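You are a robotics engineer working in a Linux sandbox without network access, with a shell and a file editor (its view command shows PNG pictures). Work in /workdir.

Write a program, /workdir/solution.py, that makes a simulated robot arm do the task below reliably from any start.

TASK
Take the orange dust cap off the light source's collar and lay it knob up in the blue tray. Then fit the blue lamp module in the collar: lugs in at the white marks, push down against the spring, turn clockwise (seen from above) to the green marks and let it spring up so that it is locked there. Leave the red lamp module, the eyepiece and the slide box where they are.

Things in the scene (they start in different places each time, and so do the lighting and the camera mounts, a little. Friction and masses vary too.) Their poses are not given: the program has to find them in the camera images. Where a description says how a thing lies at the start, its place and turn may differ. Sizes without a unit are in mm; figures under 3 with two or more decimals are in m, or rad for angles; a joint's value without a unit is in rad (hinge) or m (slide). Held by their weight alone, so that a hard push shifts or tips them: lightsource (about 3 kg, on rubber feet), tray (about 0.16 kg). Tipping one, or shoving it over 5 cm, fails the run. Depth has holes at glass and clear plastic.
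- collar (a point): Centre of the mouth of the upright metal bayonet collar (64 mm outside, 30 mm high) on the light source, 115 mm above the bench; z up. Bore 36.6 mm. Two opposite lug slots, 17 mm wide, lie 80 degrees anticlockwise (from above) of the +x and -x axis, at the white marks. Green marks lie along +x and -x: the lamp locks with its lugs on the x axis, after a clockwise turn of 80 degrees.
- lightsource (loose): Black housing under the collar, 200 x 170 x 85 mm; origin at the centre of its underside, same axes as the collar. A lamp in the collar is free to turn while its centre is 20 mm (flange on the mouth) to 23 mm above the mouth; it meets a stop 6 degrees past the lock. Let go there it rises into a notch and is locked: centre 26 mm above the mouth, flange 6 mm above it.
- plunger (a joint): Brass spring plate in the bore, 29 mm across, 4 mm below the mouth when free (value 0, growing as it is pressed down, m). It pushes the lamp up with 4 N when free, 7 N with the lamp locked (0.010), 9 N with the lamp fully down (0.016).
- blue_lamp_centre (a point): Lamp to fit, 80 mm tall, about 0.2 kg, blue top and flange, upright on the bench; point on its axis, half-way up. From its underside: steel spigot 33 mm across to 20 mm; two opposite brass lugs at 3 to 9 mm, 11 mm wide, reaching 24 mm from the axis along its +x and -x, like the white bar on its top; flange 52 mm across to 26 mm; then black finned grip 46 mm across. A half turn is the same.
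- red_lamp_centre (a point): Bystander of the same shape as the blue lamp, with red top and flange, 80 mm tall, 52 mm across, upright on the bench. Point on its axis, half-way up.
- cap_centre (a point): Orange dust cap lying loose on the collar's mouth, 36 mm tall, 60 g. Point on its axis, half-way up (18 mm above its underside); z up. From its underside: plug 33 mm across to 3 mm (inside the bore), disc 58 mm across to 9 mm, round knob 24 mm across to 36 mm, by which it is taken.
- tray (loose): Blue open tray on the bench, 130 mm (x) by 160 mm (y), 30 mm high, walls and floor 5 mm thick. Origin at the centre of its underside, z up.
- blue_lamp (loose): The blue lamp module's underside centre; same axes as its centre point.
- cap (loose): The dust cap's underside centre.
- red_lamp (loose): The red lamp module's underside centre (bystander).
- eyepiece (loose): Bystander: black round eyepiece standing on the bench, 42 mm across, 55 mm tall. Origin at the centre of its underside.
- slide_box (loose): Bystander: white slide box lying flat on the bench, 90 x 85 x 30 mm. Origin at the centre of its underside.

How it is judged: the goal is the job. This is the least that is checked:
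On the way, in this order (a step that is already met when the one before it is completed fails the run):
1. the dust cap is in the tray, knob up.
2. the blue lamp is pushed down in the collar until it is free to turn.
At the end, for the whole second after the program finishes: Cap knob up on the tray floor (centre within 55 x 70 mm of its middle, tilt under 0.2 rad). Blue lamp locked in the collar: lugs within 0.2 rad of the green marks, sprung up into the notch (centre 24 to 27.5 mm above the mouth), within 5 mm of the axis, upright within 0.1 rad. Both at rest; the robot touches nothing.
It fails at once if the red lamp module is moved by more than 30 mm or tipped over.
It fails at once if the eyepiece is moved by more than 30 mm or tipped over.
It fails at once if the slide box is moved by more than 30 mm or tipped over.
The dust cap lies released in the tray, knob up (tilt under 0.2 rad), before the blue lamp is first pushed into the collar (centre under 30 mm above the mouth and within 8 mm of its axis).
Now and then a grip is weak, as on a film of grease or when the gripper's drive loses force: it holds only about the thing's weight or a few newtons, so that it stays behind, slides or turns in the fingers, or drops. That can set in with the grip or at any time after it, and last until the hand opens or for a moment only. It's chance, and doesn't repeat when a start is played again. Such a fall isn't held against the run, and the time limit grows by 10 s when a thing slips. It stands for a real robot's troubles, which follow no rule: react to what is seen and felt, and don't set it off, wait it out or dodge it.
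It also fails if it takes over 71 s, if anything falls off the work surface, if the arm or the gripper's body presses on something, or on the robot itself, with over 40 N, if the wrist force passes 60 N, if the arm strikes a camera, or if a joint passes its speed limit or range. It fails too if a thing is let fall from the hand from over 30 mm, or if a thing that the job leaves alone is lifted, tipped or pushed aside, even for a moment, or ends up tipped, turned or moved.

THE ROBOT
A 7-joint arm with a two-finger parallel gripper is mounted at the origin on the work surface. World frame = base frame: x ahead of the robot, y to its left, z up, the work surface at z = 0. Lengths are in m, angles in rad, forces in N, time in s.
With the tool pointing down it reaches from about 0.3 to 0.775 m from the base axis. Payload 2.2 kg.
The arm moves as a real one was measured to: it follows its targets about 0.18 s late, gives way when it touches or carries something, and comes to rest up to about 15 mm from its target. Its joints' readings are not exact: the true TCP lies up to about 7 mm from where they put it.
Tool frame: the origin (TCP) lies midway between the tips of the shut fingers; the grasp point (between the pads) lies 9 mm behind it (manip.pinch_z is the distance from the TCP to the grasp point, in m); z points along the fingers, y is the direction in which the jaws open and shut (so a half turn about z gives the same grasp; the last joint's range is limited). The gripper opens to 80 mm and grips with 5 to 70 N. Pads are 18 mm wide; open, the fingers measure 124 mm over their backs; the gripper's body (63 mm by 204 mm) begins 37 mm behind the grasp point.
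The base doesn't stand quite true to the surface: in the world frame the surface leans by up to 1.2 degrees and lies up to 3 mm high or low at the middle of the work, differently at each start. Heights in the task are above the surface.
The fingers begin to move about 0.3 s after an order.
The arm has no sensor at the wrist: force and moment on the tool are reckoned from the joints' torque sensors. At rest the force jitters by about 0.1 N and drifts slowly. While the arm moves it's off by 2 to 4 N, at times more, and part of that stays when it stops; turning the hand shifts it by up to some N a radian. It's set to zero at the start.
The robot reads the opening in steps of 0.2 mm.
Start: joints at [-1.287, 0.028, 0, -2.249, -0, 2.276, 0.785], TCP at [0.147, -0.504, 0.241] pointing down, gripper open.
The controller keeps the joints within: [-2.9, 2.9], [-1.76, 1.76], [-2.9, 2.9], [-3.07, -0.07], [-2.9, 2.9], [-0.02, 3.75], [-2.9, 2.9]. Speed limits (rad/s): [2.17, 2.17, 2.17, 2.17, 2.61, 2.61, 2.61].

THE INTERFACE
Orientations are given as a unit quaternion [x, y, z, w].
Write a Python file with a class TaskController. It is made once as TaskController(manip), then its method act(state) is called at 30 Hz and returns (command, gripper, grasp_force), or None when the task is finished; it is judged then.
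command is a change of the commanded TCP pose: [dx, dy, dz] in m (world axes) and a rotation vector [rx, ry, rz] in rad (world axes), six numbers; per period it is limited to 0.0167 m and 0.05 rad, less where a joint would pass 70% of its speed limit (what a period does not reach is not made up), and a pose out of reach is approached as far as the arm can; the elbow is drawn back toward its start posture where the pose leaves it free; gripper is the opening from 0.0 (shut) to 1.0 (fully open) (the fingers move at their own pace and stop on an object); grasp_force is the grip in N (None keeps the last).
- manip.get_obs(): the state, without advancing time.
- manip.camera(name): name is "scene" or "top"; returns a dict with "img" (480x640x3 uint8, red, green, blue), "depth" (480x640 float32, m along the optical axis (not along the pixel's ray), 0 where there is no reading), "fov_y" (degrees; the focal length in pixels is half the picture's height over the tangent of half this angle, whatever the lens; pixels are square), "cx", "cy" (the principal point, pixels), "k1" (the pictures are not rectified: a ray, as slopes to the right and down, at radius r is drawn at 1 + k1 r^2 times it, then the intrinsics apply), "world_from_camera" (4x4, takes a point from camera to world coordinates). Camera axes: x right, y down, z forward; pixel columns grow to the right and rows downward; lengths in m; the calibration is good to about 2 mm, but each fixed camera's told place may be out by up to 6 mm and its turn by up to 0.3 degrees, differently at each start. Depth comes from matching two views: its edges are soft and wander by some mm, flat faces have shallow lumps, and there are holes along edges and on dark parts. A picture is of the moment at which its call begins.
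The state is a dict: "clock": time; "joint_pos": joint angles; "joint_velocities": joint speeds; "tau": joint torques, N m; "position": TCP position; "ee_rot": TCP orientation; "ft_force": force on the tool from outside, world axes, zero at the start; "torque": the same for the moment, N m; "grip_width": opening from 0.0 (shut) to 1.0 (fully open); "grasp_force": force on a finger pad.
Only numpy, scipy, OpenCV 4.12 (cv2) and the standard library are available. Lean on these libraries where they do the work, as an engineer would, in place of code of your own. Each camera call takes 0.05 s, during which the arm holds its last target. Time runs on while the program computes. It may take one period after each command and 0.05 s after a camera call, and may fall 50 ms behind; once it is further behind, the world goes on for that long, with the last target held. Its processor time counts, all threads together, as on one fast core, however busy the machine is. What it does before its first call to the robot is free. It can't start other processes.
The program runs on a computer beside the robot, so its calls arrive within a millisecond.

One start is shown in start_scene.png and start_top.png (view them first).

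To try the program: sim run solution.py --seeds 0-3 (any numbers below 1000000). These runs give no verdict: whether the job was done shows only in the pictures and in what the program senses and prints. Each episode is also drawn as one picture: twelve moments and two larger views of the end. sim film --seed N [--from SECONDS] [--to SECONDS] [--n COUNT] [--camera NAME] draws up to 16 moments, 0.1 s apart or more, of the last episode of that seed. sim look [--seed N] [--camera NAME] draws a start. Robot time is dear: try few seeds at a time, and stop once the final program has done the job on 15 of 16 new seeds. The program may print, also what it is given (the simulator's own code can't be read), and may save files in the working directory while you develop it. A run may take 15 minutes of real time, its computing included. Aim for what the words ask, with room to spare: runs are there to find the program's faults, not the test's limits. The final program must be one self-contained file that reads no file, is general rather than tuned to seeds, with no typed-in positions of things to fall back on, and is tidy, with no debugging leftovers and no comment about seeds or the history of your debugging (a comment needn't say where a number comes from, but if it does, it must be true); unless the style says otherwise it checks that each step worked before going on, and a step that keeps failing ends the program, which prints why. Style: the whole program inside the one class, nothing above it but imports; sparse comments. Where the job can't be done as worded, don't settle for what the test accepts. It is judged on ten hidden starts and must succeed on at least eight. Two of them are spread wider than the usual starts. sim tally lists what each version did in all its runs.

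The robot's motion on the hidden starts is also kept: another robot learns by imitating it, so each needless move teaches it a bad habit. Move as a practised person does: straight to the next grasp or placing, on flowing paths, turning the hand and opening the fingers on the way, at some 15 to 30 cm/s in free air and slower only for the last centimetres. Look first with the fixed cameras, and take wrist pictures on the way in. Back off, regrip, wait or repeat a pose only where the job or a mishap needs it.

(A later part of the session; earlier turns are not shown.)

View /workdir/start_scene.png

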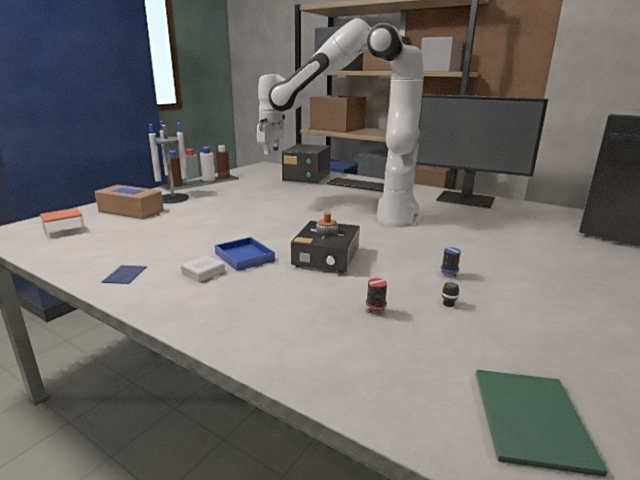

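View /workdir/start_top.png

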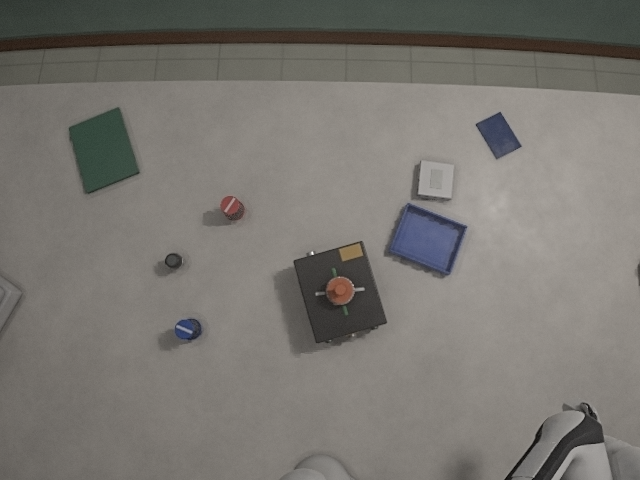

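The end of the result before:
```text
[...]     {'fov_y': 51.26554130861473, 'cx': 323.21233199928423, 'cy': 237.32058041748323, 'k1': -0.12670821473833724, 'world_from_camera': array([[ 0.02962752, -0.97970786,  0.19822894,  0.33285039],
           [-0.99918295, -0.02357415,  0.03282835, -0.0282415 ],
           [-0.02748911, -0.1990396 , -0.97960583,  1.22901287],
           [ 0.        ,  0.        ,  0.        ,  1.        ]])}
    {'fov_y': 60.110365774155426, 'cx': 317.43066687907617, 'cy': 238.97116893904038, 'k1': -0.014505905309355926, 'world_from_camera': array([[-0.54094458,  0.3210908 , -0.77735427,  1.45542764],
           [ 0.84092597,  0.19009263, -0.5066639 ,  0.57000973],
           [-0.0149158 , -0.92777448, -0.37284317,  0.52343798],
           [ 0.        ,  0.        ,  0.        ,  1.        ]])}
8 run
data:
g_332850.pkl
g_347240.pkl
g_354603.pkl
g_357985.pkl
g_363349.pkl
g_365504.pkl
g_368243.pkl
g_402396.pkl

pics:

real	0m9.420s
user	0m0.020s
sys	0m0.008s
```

```bash
cd /workdir; i=0; for n in 365504 368243 354603 347240 363349 357985 402396 332850; do mv data/g_$n.pkl data/s$i.pkl; i=$((i+1)); done
cat > v1.py <<'E'
import pickle,cv2,numpy as np
D=[pickle.load(open(f'data/s{i}.pkl','rb')) for i in range(8)]
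for n in('top','scene'):
    im=[d[n][0]['img'][...,::-1] for d in D]
    cv2.imwrite(f'pics/all_{n}.png',np.vstack([np.hstack(im[i:i+3]+[im[0]*0]*(3-len(im[i:i+3]))) for i in(0,3,6)]))
E
python3 v1.py
```

View /workdir/pics/all_top.png

View /workdir/pics/all_scene.png

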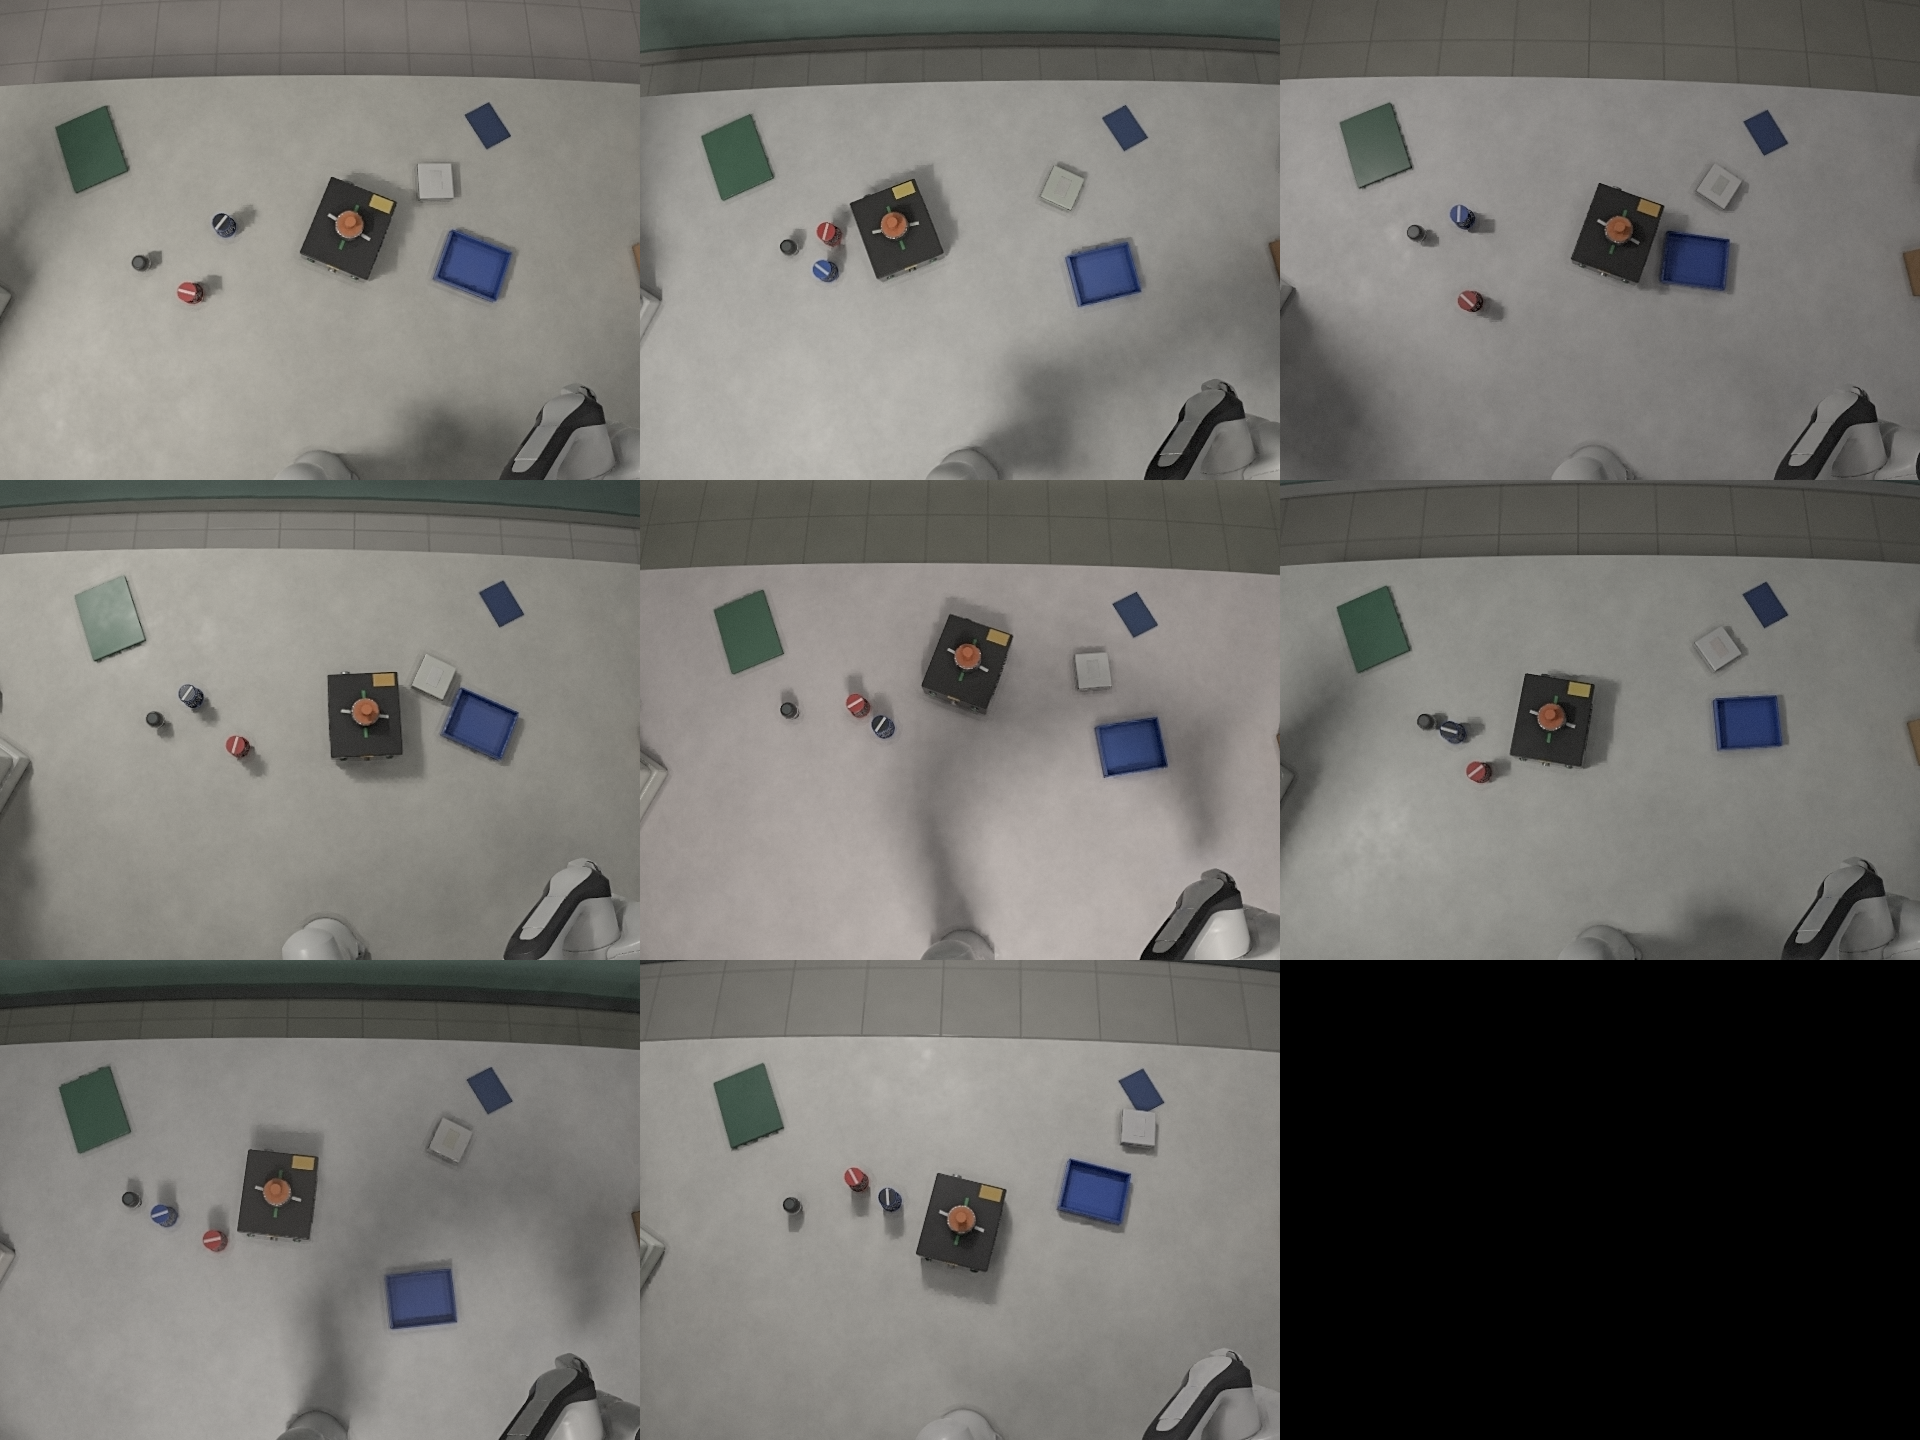

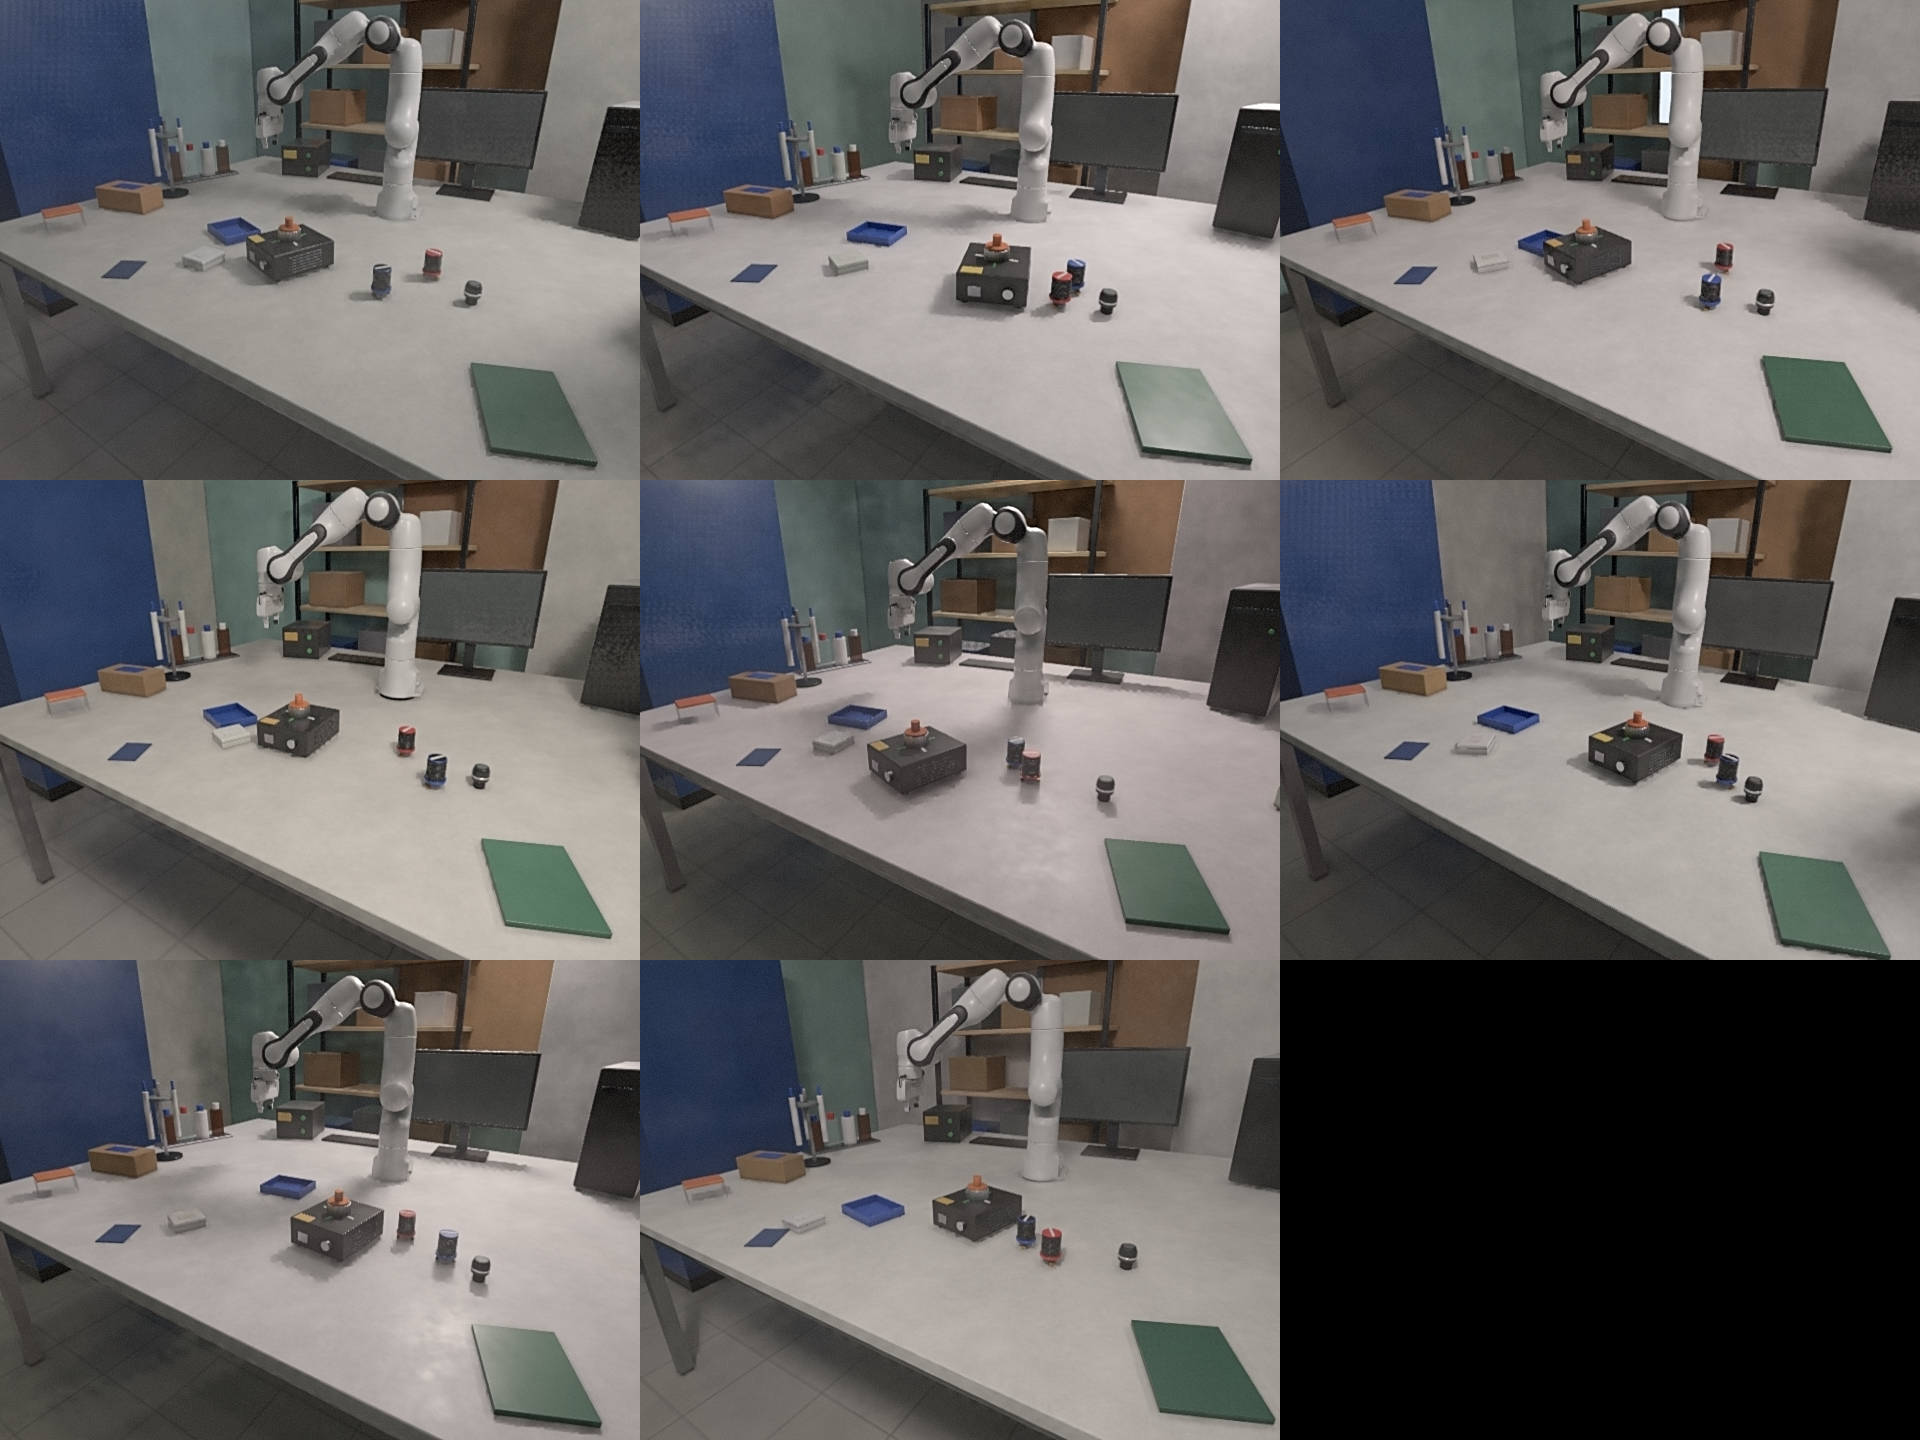

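```bash
cd /workdir; cat > lib.py <<'E'
import pickle,cv2,numpy as np
def cloud(c,depth=None):
    f=240/np.tan(np.radians(c['fov_y'])/2)
    u,v=np.meshgrid(np.arange(640.),np.arange(480.))
    xd,yd=(u-c['cx'])/f,(v-c['cy'])/f
    x,y=xd,yd
    for _ in range(10):
        s=1+c['k1']*(x*x+y*y); x,y=xd/s,yd/s
    d=c['depth'] if depth is None else depth
    T=c['world_from_camera']
    return np.stack([x*d,y*d,d],-1)@T[:3,:3].T+T[:3,3]
def plane(P,d):
    m=(d>0)&(P[...,0]>.2)&(P[...,0]<.85)&(abs(P[...,1])<.55)&(abs(P[...,2])<.025)
    p=P[m];k=np.ones(len(p),bool)
    for t in(.01,.005,.004,.004):
        A=np.c_[p[:,:2],np.ones(len(p))];c=np.linalg.lstsq(A[k],p[k,2],rcond=None)[0];r=p[:,2]-A@c;k=abs(r)<t
    return c,r[k].std()
E
cat > v2.py <<'E'
from lib import *
D=[pickle.load(open(f'data/s{i}.pkl','rb')) for i in range(8)]
L=[(224,225),(185,270),(183,216),(190,215),(243,246),(173,251),(163,255),(250,239)]
C=[(349,224),(254,225),(339,230),(366,232),(328,176),(271,236),(277,232),(321,259)]
rows=[]
for i,d in enumerate(D):
    for n in('scene','top'):
        c=d[n][0];P=cloud(c);pl,s=plane(P,c['depth']);print(i,n,pl.round(4),round(pl@[.5,0,1],4),s.round(4),'frame diff',np.median(abs(c['depth']-d[n][1]['depth'])),np.std(c['img']*1.-d[n][1]['img']))
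    H=P[...,2]-P[...,:2]@pl[:2]-pl[2]
    hc=cv2.applyColorMap(np.clip(H/.16*255,0,255).astype('u1'),cv2.COLORMAP_TURBO);hc[c['depth']==0]=0
    r=[]
    for (u,v),w in((L[i],24),(C[i],36)):
        for im in(c['img'][...,::-1],hc):
            r.append(cv2.resize(im[v-w:v+w,u-w:u+w],(240,240),interpolation=cv2.INTER_NEAREST))
    rows.append(np.hstack(r))
cv2.imwrite('pics/z.png',np.hstack([np.vstack(rows[:4]),np.vstack(rows[4:])]))
E
python3 v2.py
```

View /workdir/pics/z.png

```text
0 scene [-0.006   0.0131  0.0152] 0.0122 0.0018 frame diff 0.0034534633 3.039799907548835
0 top [-0.0004  0.0124  0.0023] 0.0021 0.002 frame diff 0.00279212 1.8986658822721574
1 scene [-0.0167  0.0003  0.0039] -0.0044 0.0017 frame diff 0.0033682585 2.88309544610338
1 top [-0.0186  0.0035  0.0097] 0.0004 0.002 frame diff 0.0029025078 1.9903452952065182
2 scene [ 0.0015  0.0184 -0.0081] -0.0074 0.0017 frame diff 0.0037382245 3.111924821507503
2 top [ 0.0071  0.0136 -0.0026] 0.001 0.002 frame diff 0.002898097 2.1880461729974017
3 scene [ 0.02    0.0027 -0.0153] -0.0053 0.0018 frame diff 0.0037097633 2.8565629108124604
3 top [ 0.0198  0.0022 -0.0053] 0.0046 0.002 frame diff 0.002810955 1.9567509181390341
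4 scene [-0.0154 -0.0035  0.0177] 0.01 0.0018 frame diff 0.003700912 3.1068720477216654
4 top [-0.0136 -0.0046  0.008 ] 0.0012 0.0021 frame diff 0.002907157 1.9687779737093494
5 scene [-0.0038  0.0142  0.0079] 0.006 0.0018 frame diff 0.0035677552 3.1768039105935224
5 top [-0.0011  0.0174 -0.0001] -0.0007 0.002 frame diff 0.002802968 2.176291209303082
6 scene [-0.0146  0.0025  0.0138] 0.0065 0.0017 frame diff 0.0035324097 3.017641085287978
6 top [-0.0141 -0.0013  0.0128] 0.0058 0.002 frame diff 0.00284791 2.188579703158876
7 scene [0.0046 0.0162 0.002 ] 0.0043 0.0017 frame diff 0.0035283566 2.9848450579513393
7 top [ 0.0132  0.0151 -0.0099] -0.0033 0.002 frame diff 0.002847731 1.9041010991528082
```

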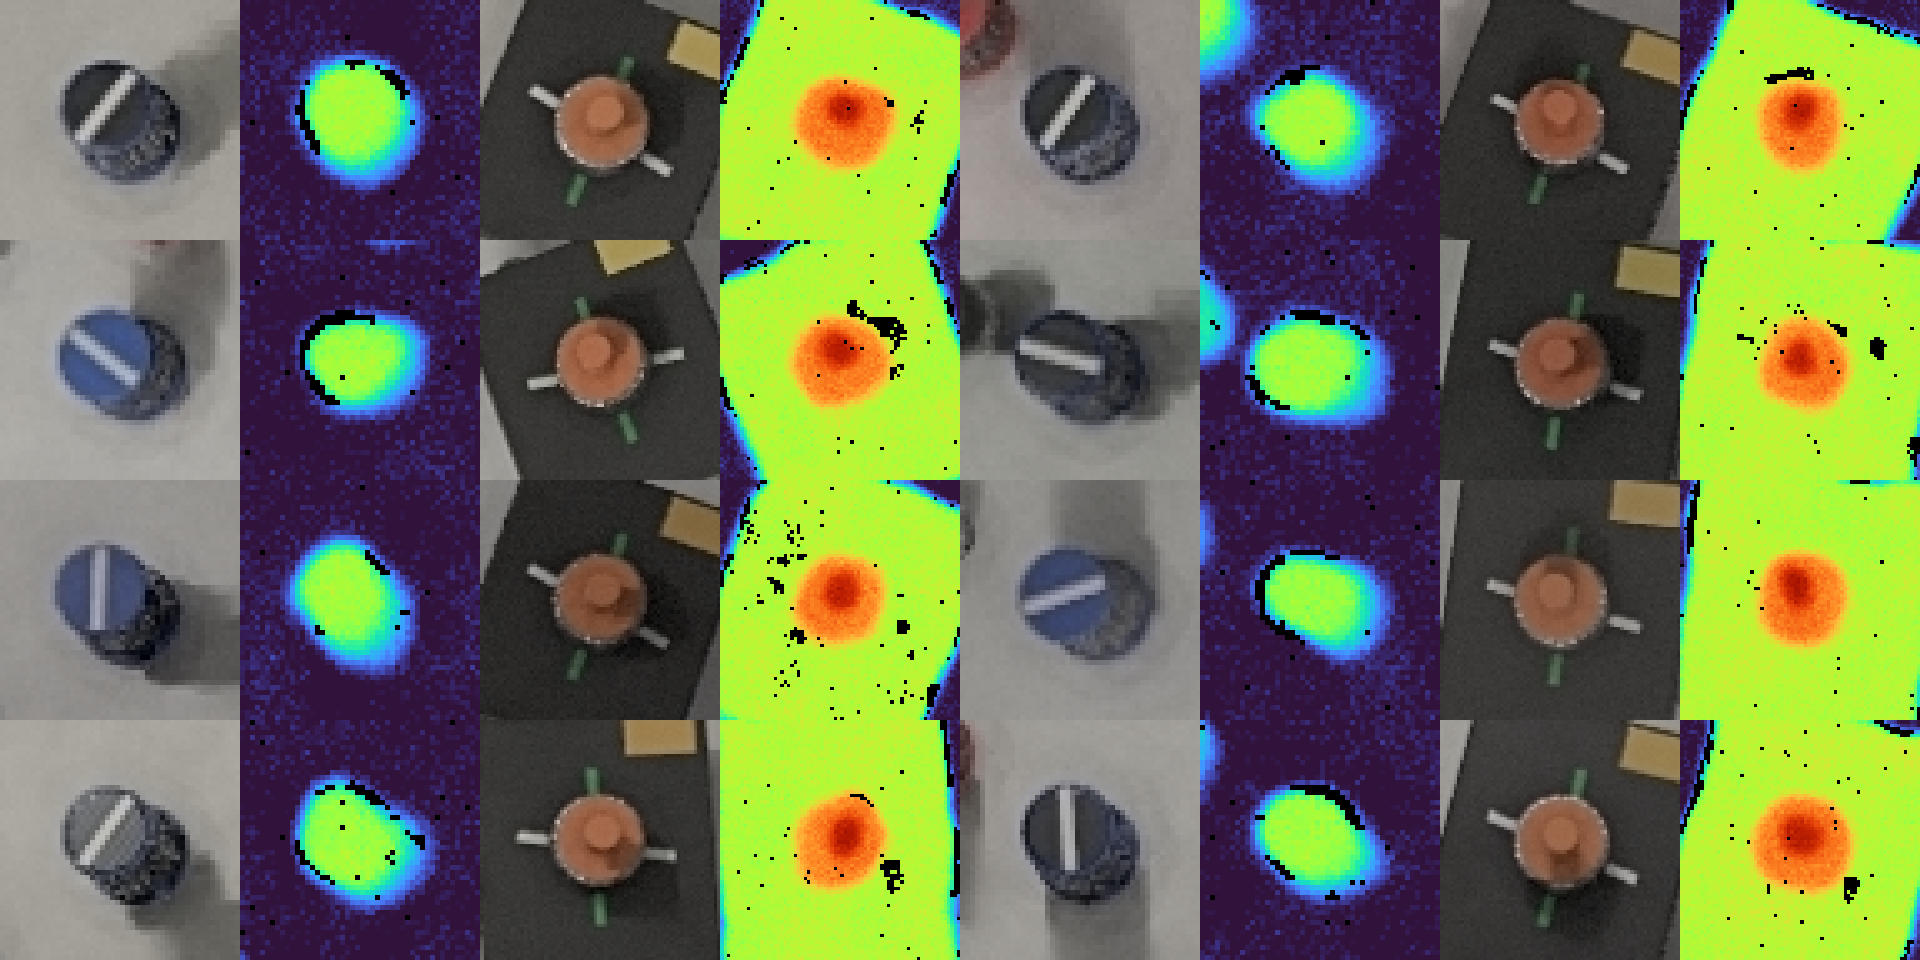

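```bash
cd /workdir; cat > v3.py <<'E'
from lib import *
d=pickle.load(open('data/s0.pkl','rb'))
rows=[]
for n in('top','scene'):
    r=[]
    for c in d[n]:
        P=cloud(c);pl,s=plane(P,c['depth']);H=P[...,2]-P[...,:2]@pl[:2]-pl[2]
        cz=c['world_from_camera'][2,3]
        E=H*c['depth']/cz
        m=((abs(E)<.02)&(c['depth']>0))*1.
        B=cv2.GaussianBlur(E*m,(0,0),3)/(cv2.GaussianBlur(m,(0,0),3)+1e-6)
        print(n,E[300:370,260:450].std(),B[300:370,260:450].std(), np.unique(c['depth'][330:335,300:310])[:8])
        r.append(cv2.applyColorMap(np.clip(128+B/.005*128,0,255).astype('u1'),cv2.COLORMAP_TURBO))
    rows.append(np.hstack(r))
c=d['scene'][0]
z=lambda im:cv2.resize(im[200:320,240:400],(640,480),interpolation=cv2.INTER_NEAREST)
dc=cv2.applyColorMap(np.clip((c['depth']-.9)/.4*255,0,255).astype('u1'),cv2.COLORMAP_TURBO)
rows.append(np.hstack([z(c['img'][...,::-1]),z(d['scene'][1]['img'][...,::-1]),z(dc)]))
cv2.imwrite('pics/z.png',np.vstack(rows))
E
python3 v3.py
```

View /workdir/pics/z.png

```text
top 0.002728700641154769 0.0011654927913264065 [1.1980376 1.1981359 1.1984552 1.198477  1.2005029 1.2005973 1.2009676
 1.2013693]
top 0.002680723654817392 0.0011253325105355005 [1.1979042 1.1988281 1.199077  1.1994785 1.1997205 1.2002255 1.2003587
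 1.2004387]
top 0.00266650970385608 0.0011099669596179832 [1.1951277 1.1957293 1.1969512 1.1991197 1.1991711 1.2000669 1.2004001
 1.2004626]
scene 0.0028433279694354443 0.001934330138938005 [0.8982732  0.89846265 0.8987949  0.8990986  0.89915186 0.89932495
 0.8994218  0.8995453 ]
scene 0.002791112762129591 0.0018794115725700898 [0.89723015 0.89748085 0.89767885 0.8983715  0.89872056 0.89873695
 0.89876235 0.8999132 ]
scene 0.0027482854966545934 0.0018363885108277898 [0.89654297 0.89690953 0.8976898  0.8980634  0.89816606 0.8981751
 0.8991414  0.8992179 ]
```

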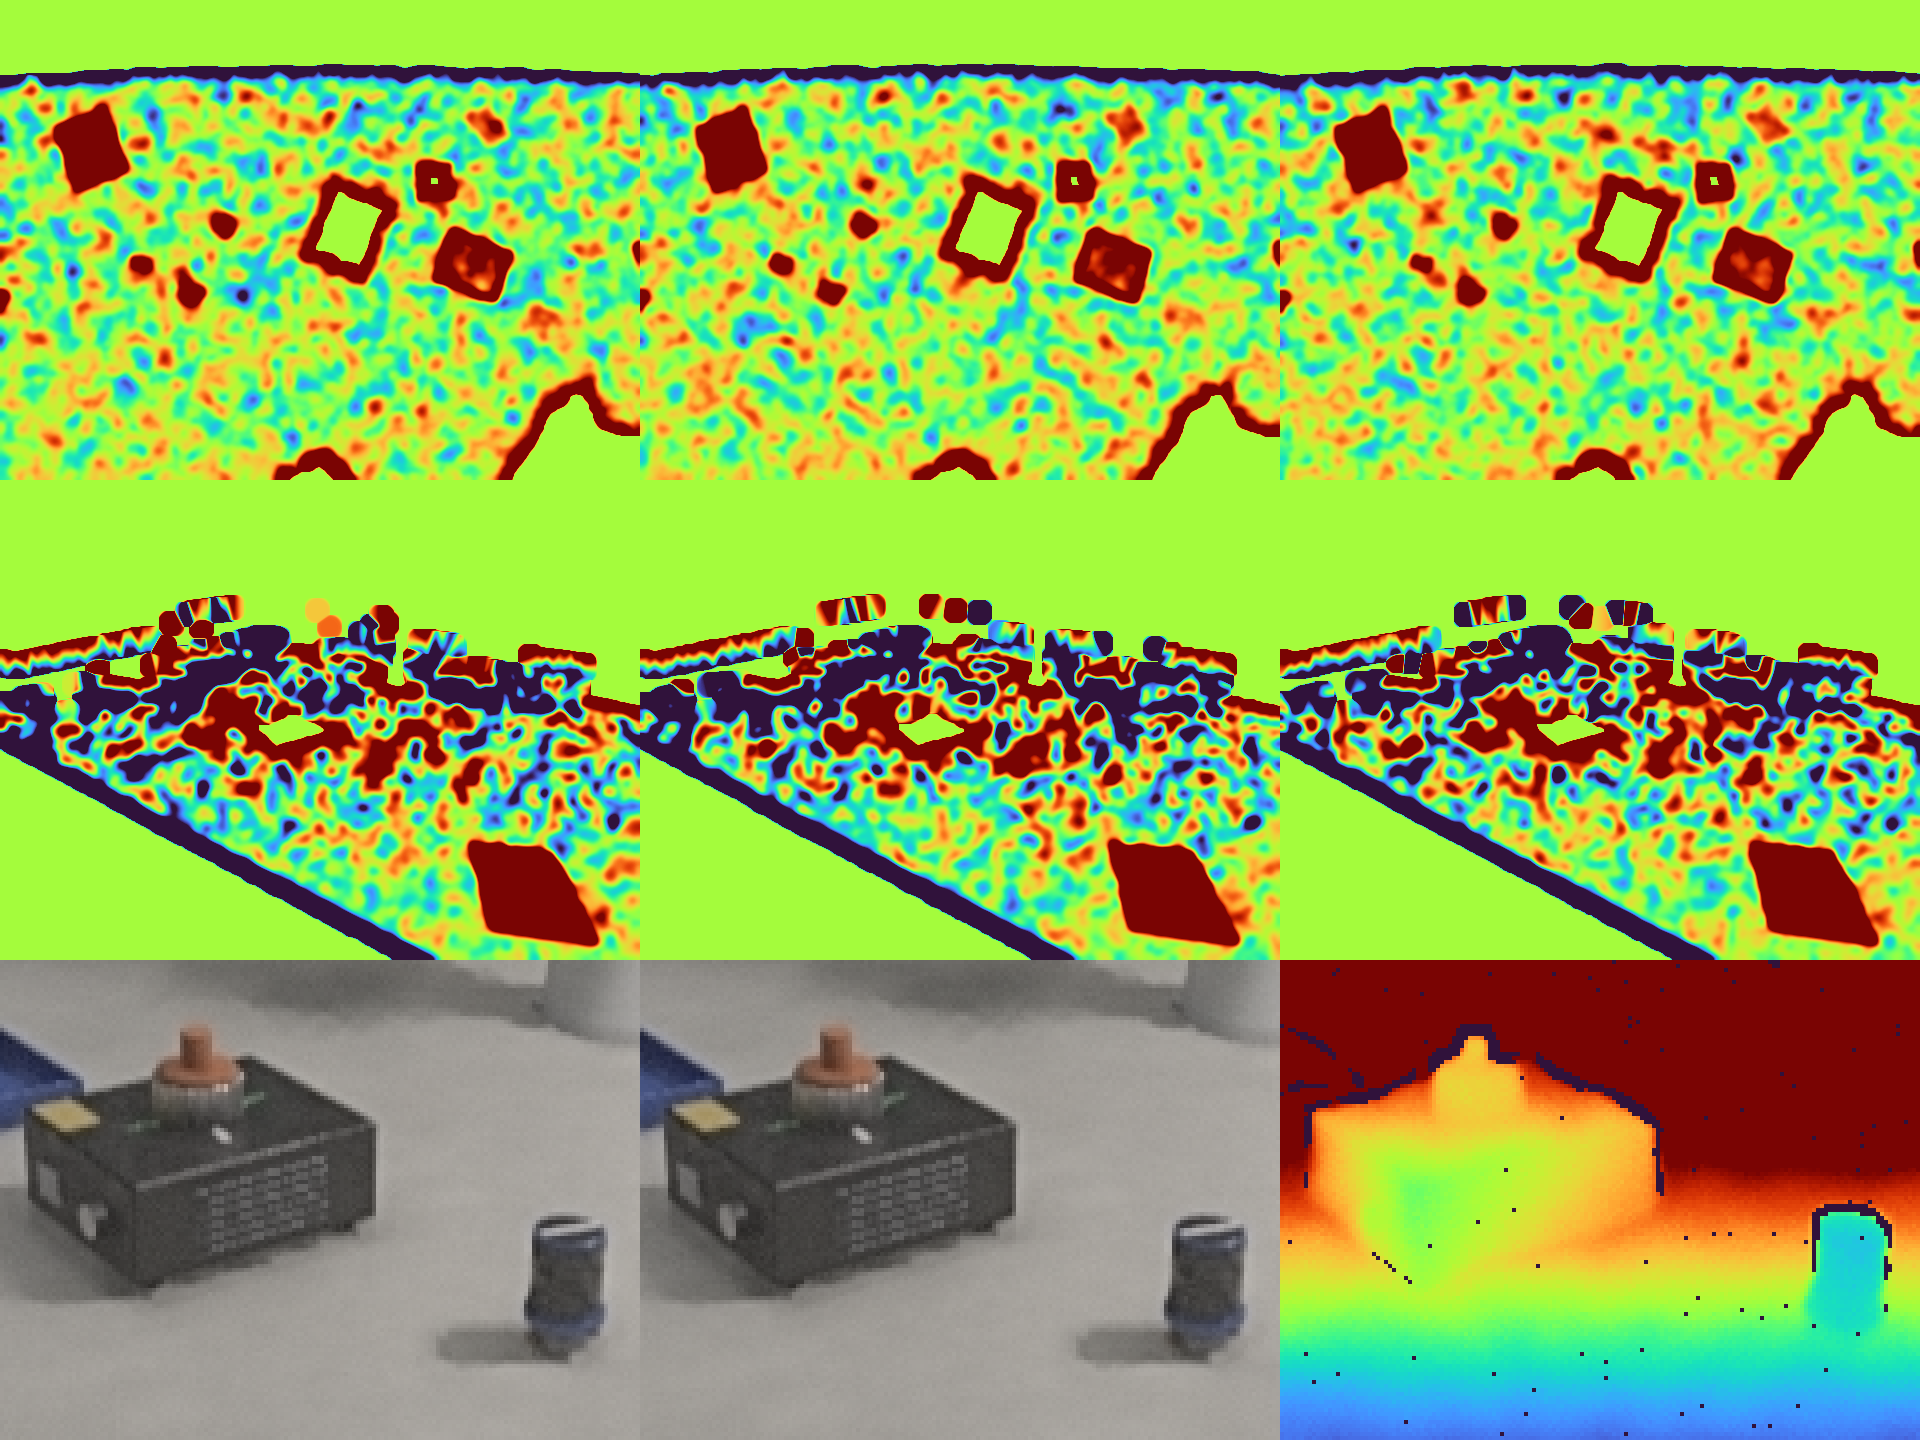

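```bash
cd /workdir; cat > per.py <<'E'
import cv2
import numpy as np
from scipy.optimize import least_squares
from scipy.spatial.transform import Rotation


class Per:
    HOUSING_TOP, MOUTH, LAMP_TOP = 0.085, 0.115, 0.080

    def shoot(self, name, frames=1):
        shots = [self.manip.camera(name) for _ in range(frames)]
        if name not in self.cams:
            self.cams[name] = self.calibrate(shots[0])
        cam = self.cams[name]
        depths = np.array([s["depth"] for s in shots])
        count = (depths > 0).sum(0, dtype=np.float32)
        depth = depths.sum(0) / np.where(count > 0, count, np.float32("nan"))
        img = np.mean([s["img"] for s in shots], 0, dtype=np.float32)
        return dict(cam, img=img, depth=depth, pts=cv2.transform(cam["rays"] * depth[..., None], cam["pose"][:3]))

    def calibrate(self, shot):
        """Camera model, posed in the bench frame (z = 0 on the measured surface)."""
        rows, cols = shot["depth"].shape
        f = rows / 2 / np.tan(np.radians(shot["fov_y"]) / 2)
        x, y = np.meshgrid(np.float32((np.arange(cols) - shot["cx"]) / f),
                           np.float32((np.arange(rows) - shot["cy"]) / f))
        drawn, scale = x * x + y * y, 1.0
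        for _ in range(6):
            scale = 1 + float(shot["k1"]) * drawn / scale ** 2
        rays = np.dstack([x / scale, y / scale, np.ones_like(x)])
        pose = np.array(shot["world_from_camera"])
        p = (rays * shot["depth"][..., None])[::3, ::3].reshape(-1, 3) @ pose[:3, :3].T + pose[:3, 3]
        p = p[self.in_reach(p) & (abs(p[:, 2]) < 0.03)]
        terms, keep = np.c_[p[:, :2], np.ones(len(p))], np.ones(len(p), bool)
        for band in (0.010, 0.005, 0.004, 0.004):
            fit = np.linalg.lstsq(terms[keep], p[keep, 2], rcond=None)[0]
            keep = abs(terms @ fit - p[:, 2]) < band
        bench = np.eye(4)
        bench[:3, :3] = Rotation.from_rotvec([fit[1], -fit[0], 0]).as_matrix()
        bench[2, 3] = fit[2]
        return dict(f=f, centre=np.array([shot["cx"], shot["cy"]]), k1=shot["k1"], rays=rays,
                    bench=bench, pose=np.linalg.inv(bench) @ pose)

    @staticmethod
    def in_reach(p):
        r = np.hypot(p[..., 0], p[..., 1])
        return (r > 0.2) & (r < 0.9) & (p[..., 0] > 0.1)

    @staticmethod
    def project(view, p):
        c = (p - view["pose"][:3, 3]) @ view["pose"][:3, :3]
        s = c[..., :2] / c[..., 2:]
        return view["centre"] + view["f"] * s * (1 + view["k1"] * (s * s).sum(-1, keepdims=True))

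    def sample(self, view, p):
        return cv2.remap(view["img"], np.float32(self.project(view, p)), None, cv2.INTER_LINEAR)

    def patch(self, view, xy, height, half):
        """Offsets and colours on a level 1 mm grid about a point."""
        ticks = np.arange(-half, half + 1e-6, 0.001)
        grid = np.dstack(np.meshgrid(ticks, ticks))
        return grid, self.sample(view, np.dstack([grid + xy, np.full(grid.shape[:2], height)]))

    @staticmethod
    def blobs(mask, least):
        mask = cv2.morphologyEx(np.uint8(mask), cv2.MORPH_CLOSE, np.ones((3, 3)))
        mask = cv2.morphologyEx(mask, cv2.MORPH_OPEN, np.ones((3, 3)))
        n, labels, stats, _ = cv2.connectedComponentsWithStats(mask)
        return [labels == i for i in sorted(range(1, n), key=lambda i: -stats[i, 4]) if stats[i, 4] >= least]

    @staticmethod
    def outline(points):
        """Centre, long side, short side and heading of the long side."""
        xy = np.float32(points[np.isfinite(points[:, 0]), :2])
        centre, (a, b), angle = cv2.minAreaRect(xy)
        return np.array(centre), max(a, b), min(a, b), np.radians(angle) + (np.pi / 2 if b > a else 0)

    @staticmethod
    def heading(angle):
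        return np.array([np.cos(angle), np.sin(angle)])

    def find_collar(self, view):
        pts = view["pts"]
        for blob in self.blobs(self.in_reach(pts) & (abs(pts[..., 2] - self.HOUSING_TOP) < 0.012), 2500):
            xy, long, short, yaw = self.outline(pts[blob])
            if abs(long - 0.2) < 0.03 and abs(short - 0.17) < 0.03:
                break
        else:
            raise RuntimeError("the light source is not in view")
        for width in (0.010, 0.007, 0.006):
            rows, misses = [], []
            across, along = np.meshgrid(np.linspace(-width, width, 41), np.linspace(0.042, 0.052, 11))
            for mark in yaw + np.radians([0, 80, 180, 260]):
                u, v = self.heading(mark), self.heading(mark + np.pi / 2)
                grid = xy + along[..., None] * u + across[..., None] * v
                level = self.sample(view, np.dstack([grid, 0 * along + self.HOUSING_TOP]))[..., 1].mean(0)
                weight = np.clip(level - 0.6 * max(level[0], level[-1]) - 0.4 * level.max(), 1e-6, None)
                rows.append([*v, along.mean()])
                misses.append(weight @ across[0] / weight.sum())
            step,res = np.linalg.lstsq(rows, misses, rcond=None)[:2]
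            xy, yaw = xy + step[:2], yaw + step[2]
        return xy, yaw

    def find_tray(self, view):
        pts, img = view["pts"], view["img"]
        blue = img[..., 2] > 1.25 * img[..., 0] + 5
        for blob in self.blobs(blue & self.in_reach(pts) & (pts[..., 2] < 0.045), 1200):
            v, u = np.nonzero(blob)
            rays = view["rays"][v, u] @ view["pose"][:3, :3].T
            eye = view["pose"][:3, 3]
            xy, long, short, yaw = self.outline(eye + rays * (0.022 - eye[2]) / rays[:, 2:])
            if abs(long - 0.16) < 0.03 and abs(short - 0.13) < 0.03:
                return xy, yaw
        raise RuntimeError("the tray is not in view")

    def read_bar(self, view, xy, height):
        """Centre and heading of the white bar on a lamp's top, or None."""
        grid, colour = self.patch(view, xy, height, 0.040)
        grey = colour.min(-1)
        ticks = np.arange(-21, 22)
        x, y = np.meshgrid(ticks, ticks)
        disc = np.hypot(x, y) <= 21
        best = (-np.inf,)
        for angle in np.arange(0, np.pi, np.pi / 18):
            off = abs(y * np.cos(angle) - x * np.sin(angle))
            bar, rest = disc & (off < 2.5), disc & (off > 4.5)
            score = cv2.matchTemplate(grey, np.float32(bar / bar.sum() - rest / rest.sum()), cv2.TM_CCORR)
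            _, peak, _, (u, v) = cv2.minMaxLoc(score)
            if peak > best[0]:
                best = peak, u + 21, v + 21
        contrast, u, v = best
        if contrast < 15:
            return None
        centre = grid[v, u]
        level = grey[v - 2:v + 3, u - 2:u + 3].max() - 0.5 * contrast
        _, labels = cv2.connectedComponents(np.uint8((grey > level) & (np.linalg.norm(grid - centre, axis=-1) < 0.0175)))
        bar = labels == labels[v, u]
        weight = (grey - level)[bar]
        if labels[v, u] == 0 or bar.sum() < 60:
            return None
        across, along = np.linalg.eigh(np.cov(grid[bar].T, aweights=weight))[1].T
        centre = centre + across * (across @ (np.average(grid[bar], 0, weight) - centre))
        reach = np.arange(0.015, 0.027, 0.00025)
        ends = []
        for sign in (1, -1):
            line = np.c_[xy + centre + sign * reach[:, None] * along, 0 * reach + height]
            ends.append(reach[np.argmin(np.gradient(cv2.GaussianBlur(self.sample(view, line[None]).min(-1), (0, 0), 3)[0]))])
        self.dbg=ends,contrast
        centre = centre + along * np.clip((ends[0] - ends[1]) / 2, -0.003, 0.003)
        return xy + centre, np.arctan2(along[1], along[0])

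    def blueness(self, view, xy):
        a, z = np.meshgrid(np.linspace(-1.1, 1.1, 23), np.r_[0.018:0.031:0.002, 0.074:0.083:0.002])
        to_eye = view["pose"][:2, 3] - xy
        a = a + np.arctan2(to_eye[1], to_eye[0])
        c = self.sample(view, np.dstack([xy[0] + 0.024 * np.cos(a), xy[1] + 0.024 * np.sin(a), z]))
        return float(np.mean(c[..., 2] - c[..., 0]))

    def find_lamps(self, view):
        pts = view["pts"]
        out=[]
        for blob in self.blobs(self.in_reach(pts) & (abs(pts[..., 2] - self.LAMP_TOP) < 0.008), 100):
            xy, long, short, _ = self.outline(pts[blob])
            if long < 0.075 and short > 0.025:
                bar=self.read_bar(view, xy, self.LAMP_TOP)
                if bar: out.append((*bar,xy,self.dbg))
        return out
E
cat > t1.py <<'E'
import pickle,time,itertools
from per import *
np.set_printoptions(precision=4,suppress=True)
class M:
    def __init__(s,d): s.it={n:itertools.cycle(d[n]) for n in('top','scene')}
    def camera(s,n): return next(s.it[n])
if __name__=='__main__':
  rows=[]
  for i in range(8):
    p=Per();p.manip=M(pickle.load(open(f'data/s{i}.pkl','rb')));p.cams={}
    t=time.process_time();v=p.shoot('top',2);s=p.shoot('scene',2)
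    c=p.find_collar(v);tr=p.find_tray(v);L=p.find_lamps(v)
    print(i,c,tr,time.process_time()-t)
    r=[]
    def show(xy,h,half,angs,rad):
        g,im=p.patch(v,xy,h,half);im=cv2.resize(im.astype('u1')[...,::-1],(241,241),interpolation=cv2.INTER_CUBIC);k=241/(2*half+.001)
        for a in angs: d=p.heading(a)*200;cv2.line(im,tuple(np.int32(120-d)),tuple(np.int32(120+d)),(0,0,255))
        cv2.circle(im,(120,120),int(rad*k),(0,255,0));r.append(im)
    show(c[0],.085,.06,[c[1],c[1]+np.radians(80)],.032);show(c[0],.121,.04,[],.029)
    for l in L: print('   ',l,p.blueness(v,l[0]),p.blueness(s,l[0]));show(l[0],.08,.035,[l[1]],.023)
    rows.append(np.hstack(r))
  cv2.imwrite('pics/z.png',np.hstack([np.vstack(rows[:4]),np.vstack(rows[4:])]))
E
python3 t1.py
```

View /workdir/pics/z.png

```text
0 (array([ 0.5947, -0.0718]), np.float64(2.7519913520124035)) (array([ 0.5101, -0.3801]), np.float64(1.188232969888905)) 0.060577477000000046
    (array([0.4457, 0.3034]), np.float64(1.324825020392247), array([0.4474, 0.3004]), ([np.float64(0.0175), np.float64(0.021750000000000005)], 80.8617935180664)) -27.598093032836914 -26.976428985595703
    (array([0.609 , 0.2281]), np.float64(2.494956625901571), array([0.6072, 0.2257]), ([np.float64(0.020000000000000004), np.float64(0.019250000000000003)], 114.86532592773438)) 12.058825492858887 8.828015327453613
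1 (array([0.5937, 0.1637]), np.float64(0.3599901766971929)) (array([ 0.4802, -0.3439]), np.float64(1.7715031487275215)) 0.05289937899999997
    (array([0.5882, 0.334 ]), np.float64(2.9121826603403735), array([0.5887, 0.3307]), ([np.float64(0.021500000000000005), np.float64(0.018500000000000003)], 75.75431823730469)) -29.85105323791504 -29.265209197998047
    (array([0.4976, 0.3404]), np.float64(0.9236191133171866), array([0.4973, 0.3401]), ([np.float64(0.018750000000000003), np.float64(0.020750000000000005)], 81.1476058959961)) 17.34366798400879 13.800338745117188
2 (array([ 0.5883, -0.0453]), np.float64(2.8141767419920987)) (array([ 0.5312, -0.2435]), np.float64(1.4429543413008963)) 0.04949029000000005
    (array([0.4191, 0.3054]), np.float64(0.8674069109875397), array([0.4182, 0.3034]), ([np.float64(0.020000000000000004), np.float64(0.020000000000000004)], 69.27593994140625)) -16.316892623901367 -28.719776153564453
    (array([0.6252, 0.3386]), np.float64(-3.126524479414102), array([0.6246, 0.338 ]), ([np.float64(0.021000000000000005), np.float64(0.018250000000000002)], 73.0138931274414)) 13.31462287902832 11.991718292236328
3 (array([ 0.5601, -0.0831]), np.float64(0.0657512274490274)) (array([ 0.5517, -0.3775]), np.float64(1.1803694541382281)) 0.047725129999999893
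    (array([0.4801, 0.2199]), np.float64(2.9021842983691615), array([0.4808, 0.2187]), ([np.float64(0.020250000000000004), np.float64(0.018750000000000003)], 72.24435424804688)) -27.665287017822266 -42.90536117553711
    (array([0.6019, 0.3424]), np.float64(2.571357593598889), array([0.5989, 0.3431]), ([np.float64(0.019750000000000004), np.float64(0.019500000000000003)], 71.23822021484375)) 8.194234848022461 17.064760208129883
4 (array([ 0.7131, -0.0021]), np.float64(2.798107181232372)) (array([ 0.5126, -0.4142]), np.float64(1.7193990511456367)) 0.04585619699999999
    (array([0.605 , 0.2694]), np.float64(2.131868118369673), array([0.6064, 0.2696]), ([np.float64(0.018500000000000003), np.float64(0.021250000000000005)], 85.01312255859375)) -30.16375732421875 -25.104904174804688
    (array([0.5529, 0.2054]), np.float64(2.580431620128584), array([0.5485, 0.206 ]), ([np.float64(0.020500000000000004), np.float64(0.019000000000000003)], 110.92965698242188)) 10.789340019226074 1.0325945615768433
5 (array([0.5578, 0.1108]), np.float64(2.9646459518690755)) (array([ 0.5538, -0.3711]), np.float64(1.611227689450423)) 0.04512921000000003
    (array([0.439 , 0.2891]), np.float64(2.231019484750001), array([0.4392, 0.2887]), ([np.float64(0.019250000000000003), np.float64(0.021250000000000005)], 72.02218627929688)) -20.279613494873047 -27.8795223236084
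    (array([0.535 , 0.3553]), np.float64(1.2927677885742381), array([0.5326, 0.3561]), ([np.float64(0.019500000000000003), np.float64(0.021250000000000005)], 91.89659118652344)) 9.928719520568848 15.396502494812012
6 (array([0.5809, 0.0921]), np.float64(3.0450004530118138)) (array([ 0.3397, -0.2535]), np.float64(1.681645355485752)) 0.04564125000000008
    (array([0.4709, 0.243 ]), np.float64(1.7879959943332455), array([0.4699, 0.2426]), ([np.float64(0.019500000000000003), np.float64(0.020750000000000005)], 68.04103088378906)) -23.30780029296875 -25.187246322631836
    (array([0.5297, 0.3716]), np.float64(1.906938293309451), array([0.5284, 0.3716]), ([np.float64(0.019000000000000003), np.float64(0.021000000000000005)], 78.62498474121094)) 11.52151107788086 5.733541965484619
7 (array([0.5109, 0.0148]), np.float64(2.9259881553550353)) (array([ 0.6022, -0.3141]), np.float64(1.3439325524915156)) 0.04643588799999998
    (array([0.6111, 0.2764]), np.float64(-2.587187015699621), array([0.6094, 0.2772]), ([np.float64(0.021750000000000005), np.float64(0.018750000000000003)], 73.64955139160156)) -24.094444274902344 -39.836708068847656
    (array([0.5641, 0.1916]), np.float64(-3.012476328726314), array([0.5617, 0.1904]), ([np.float64(0.019000000000000003), np.float64(0.019750000000000004)], 98.8619155883789)) 12.001667976379395 17.09358787536621
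```

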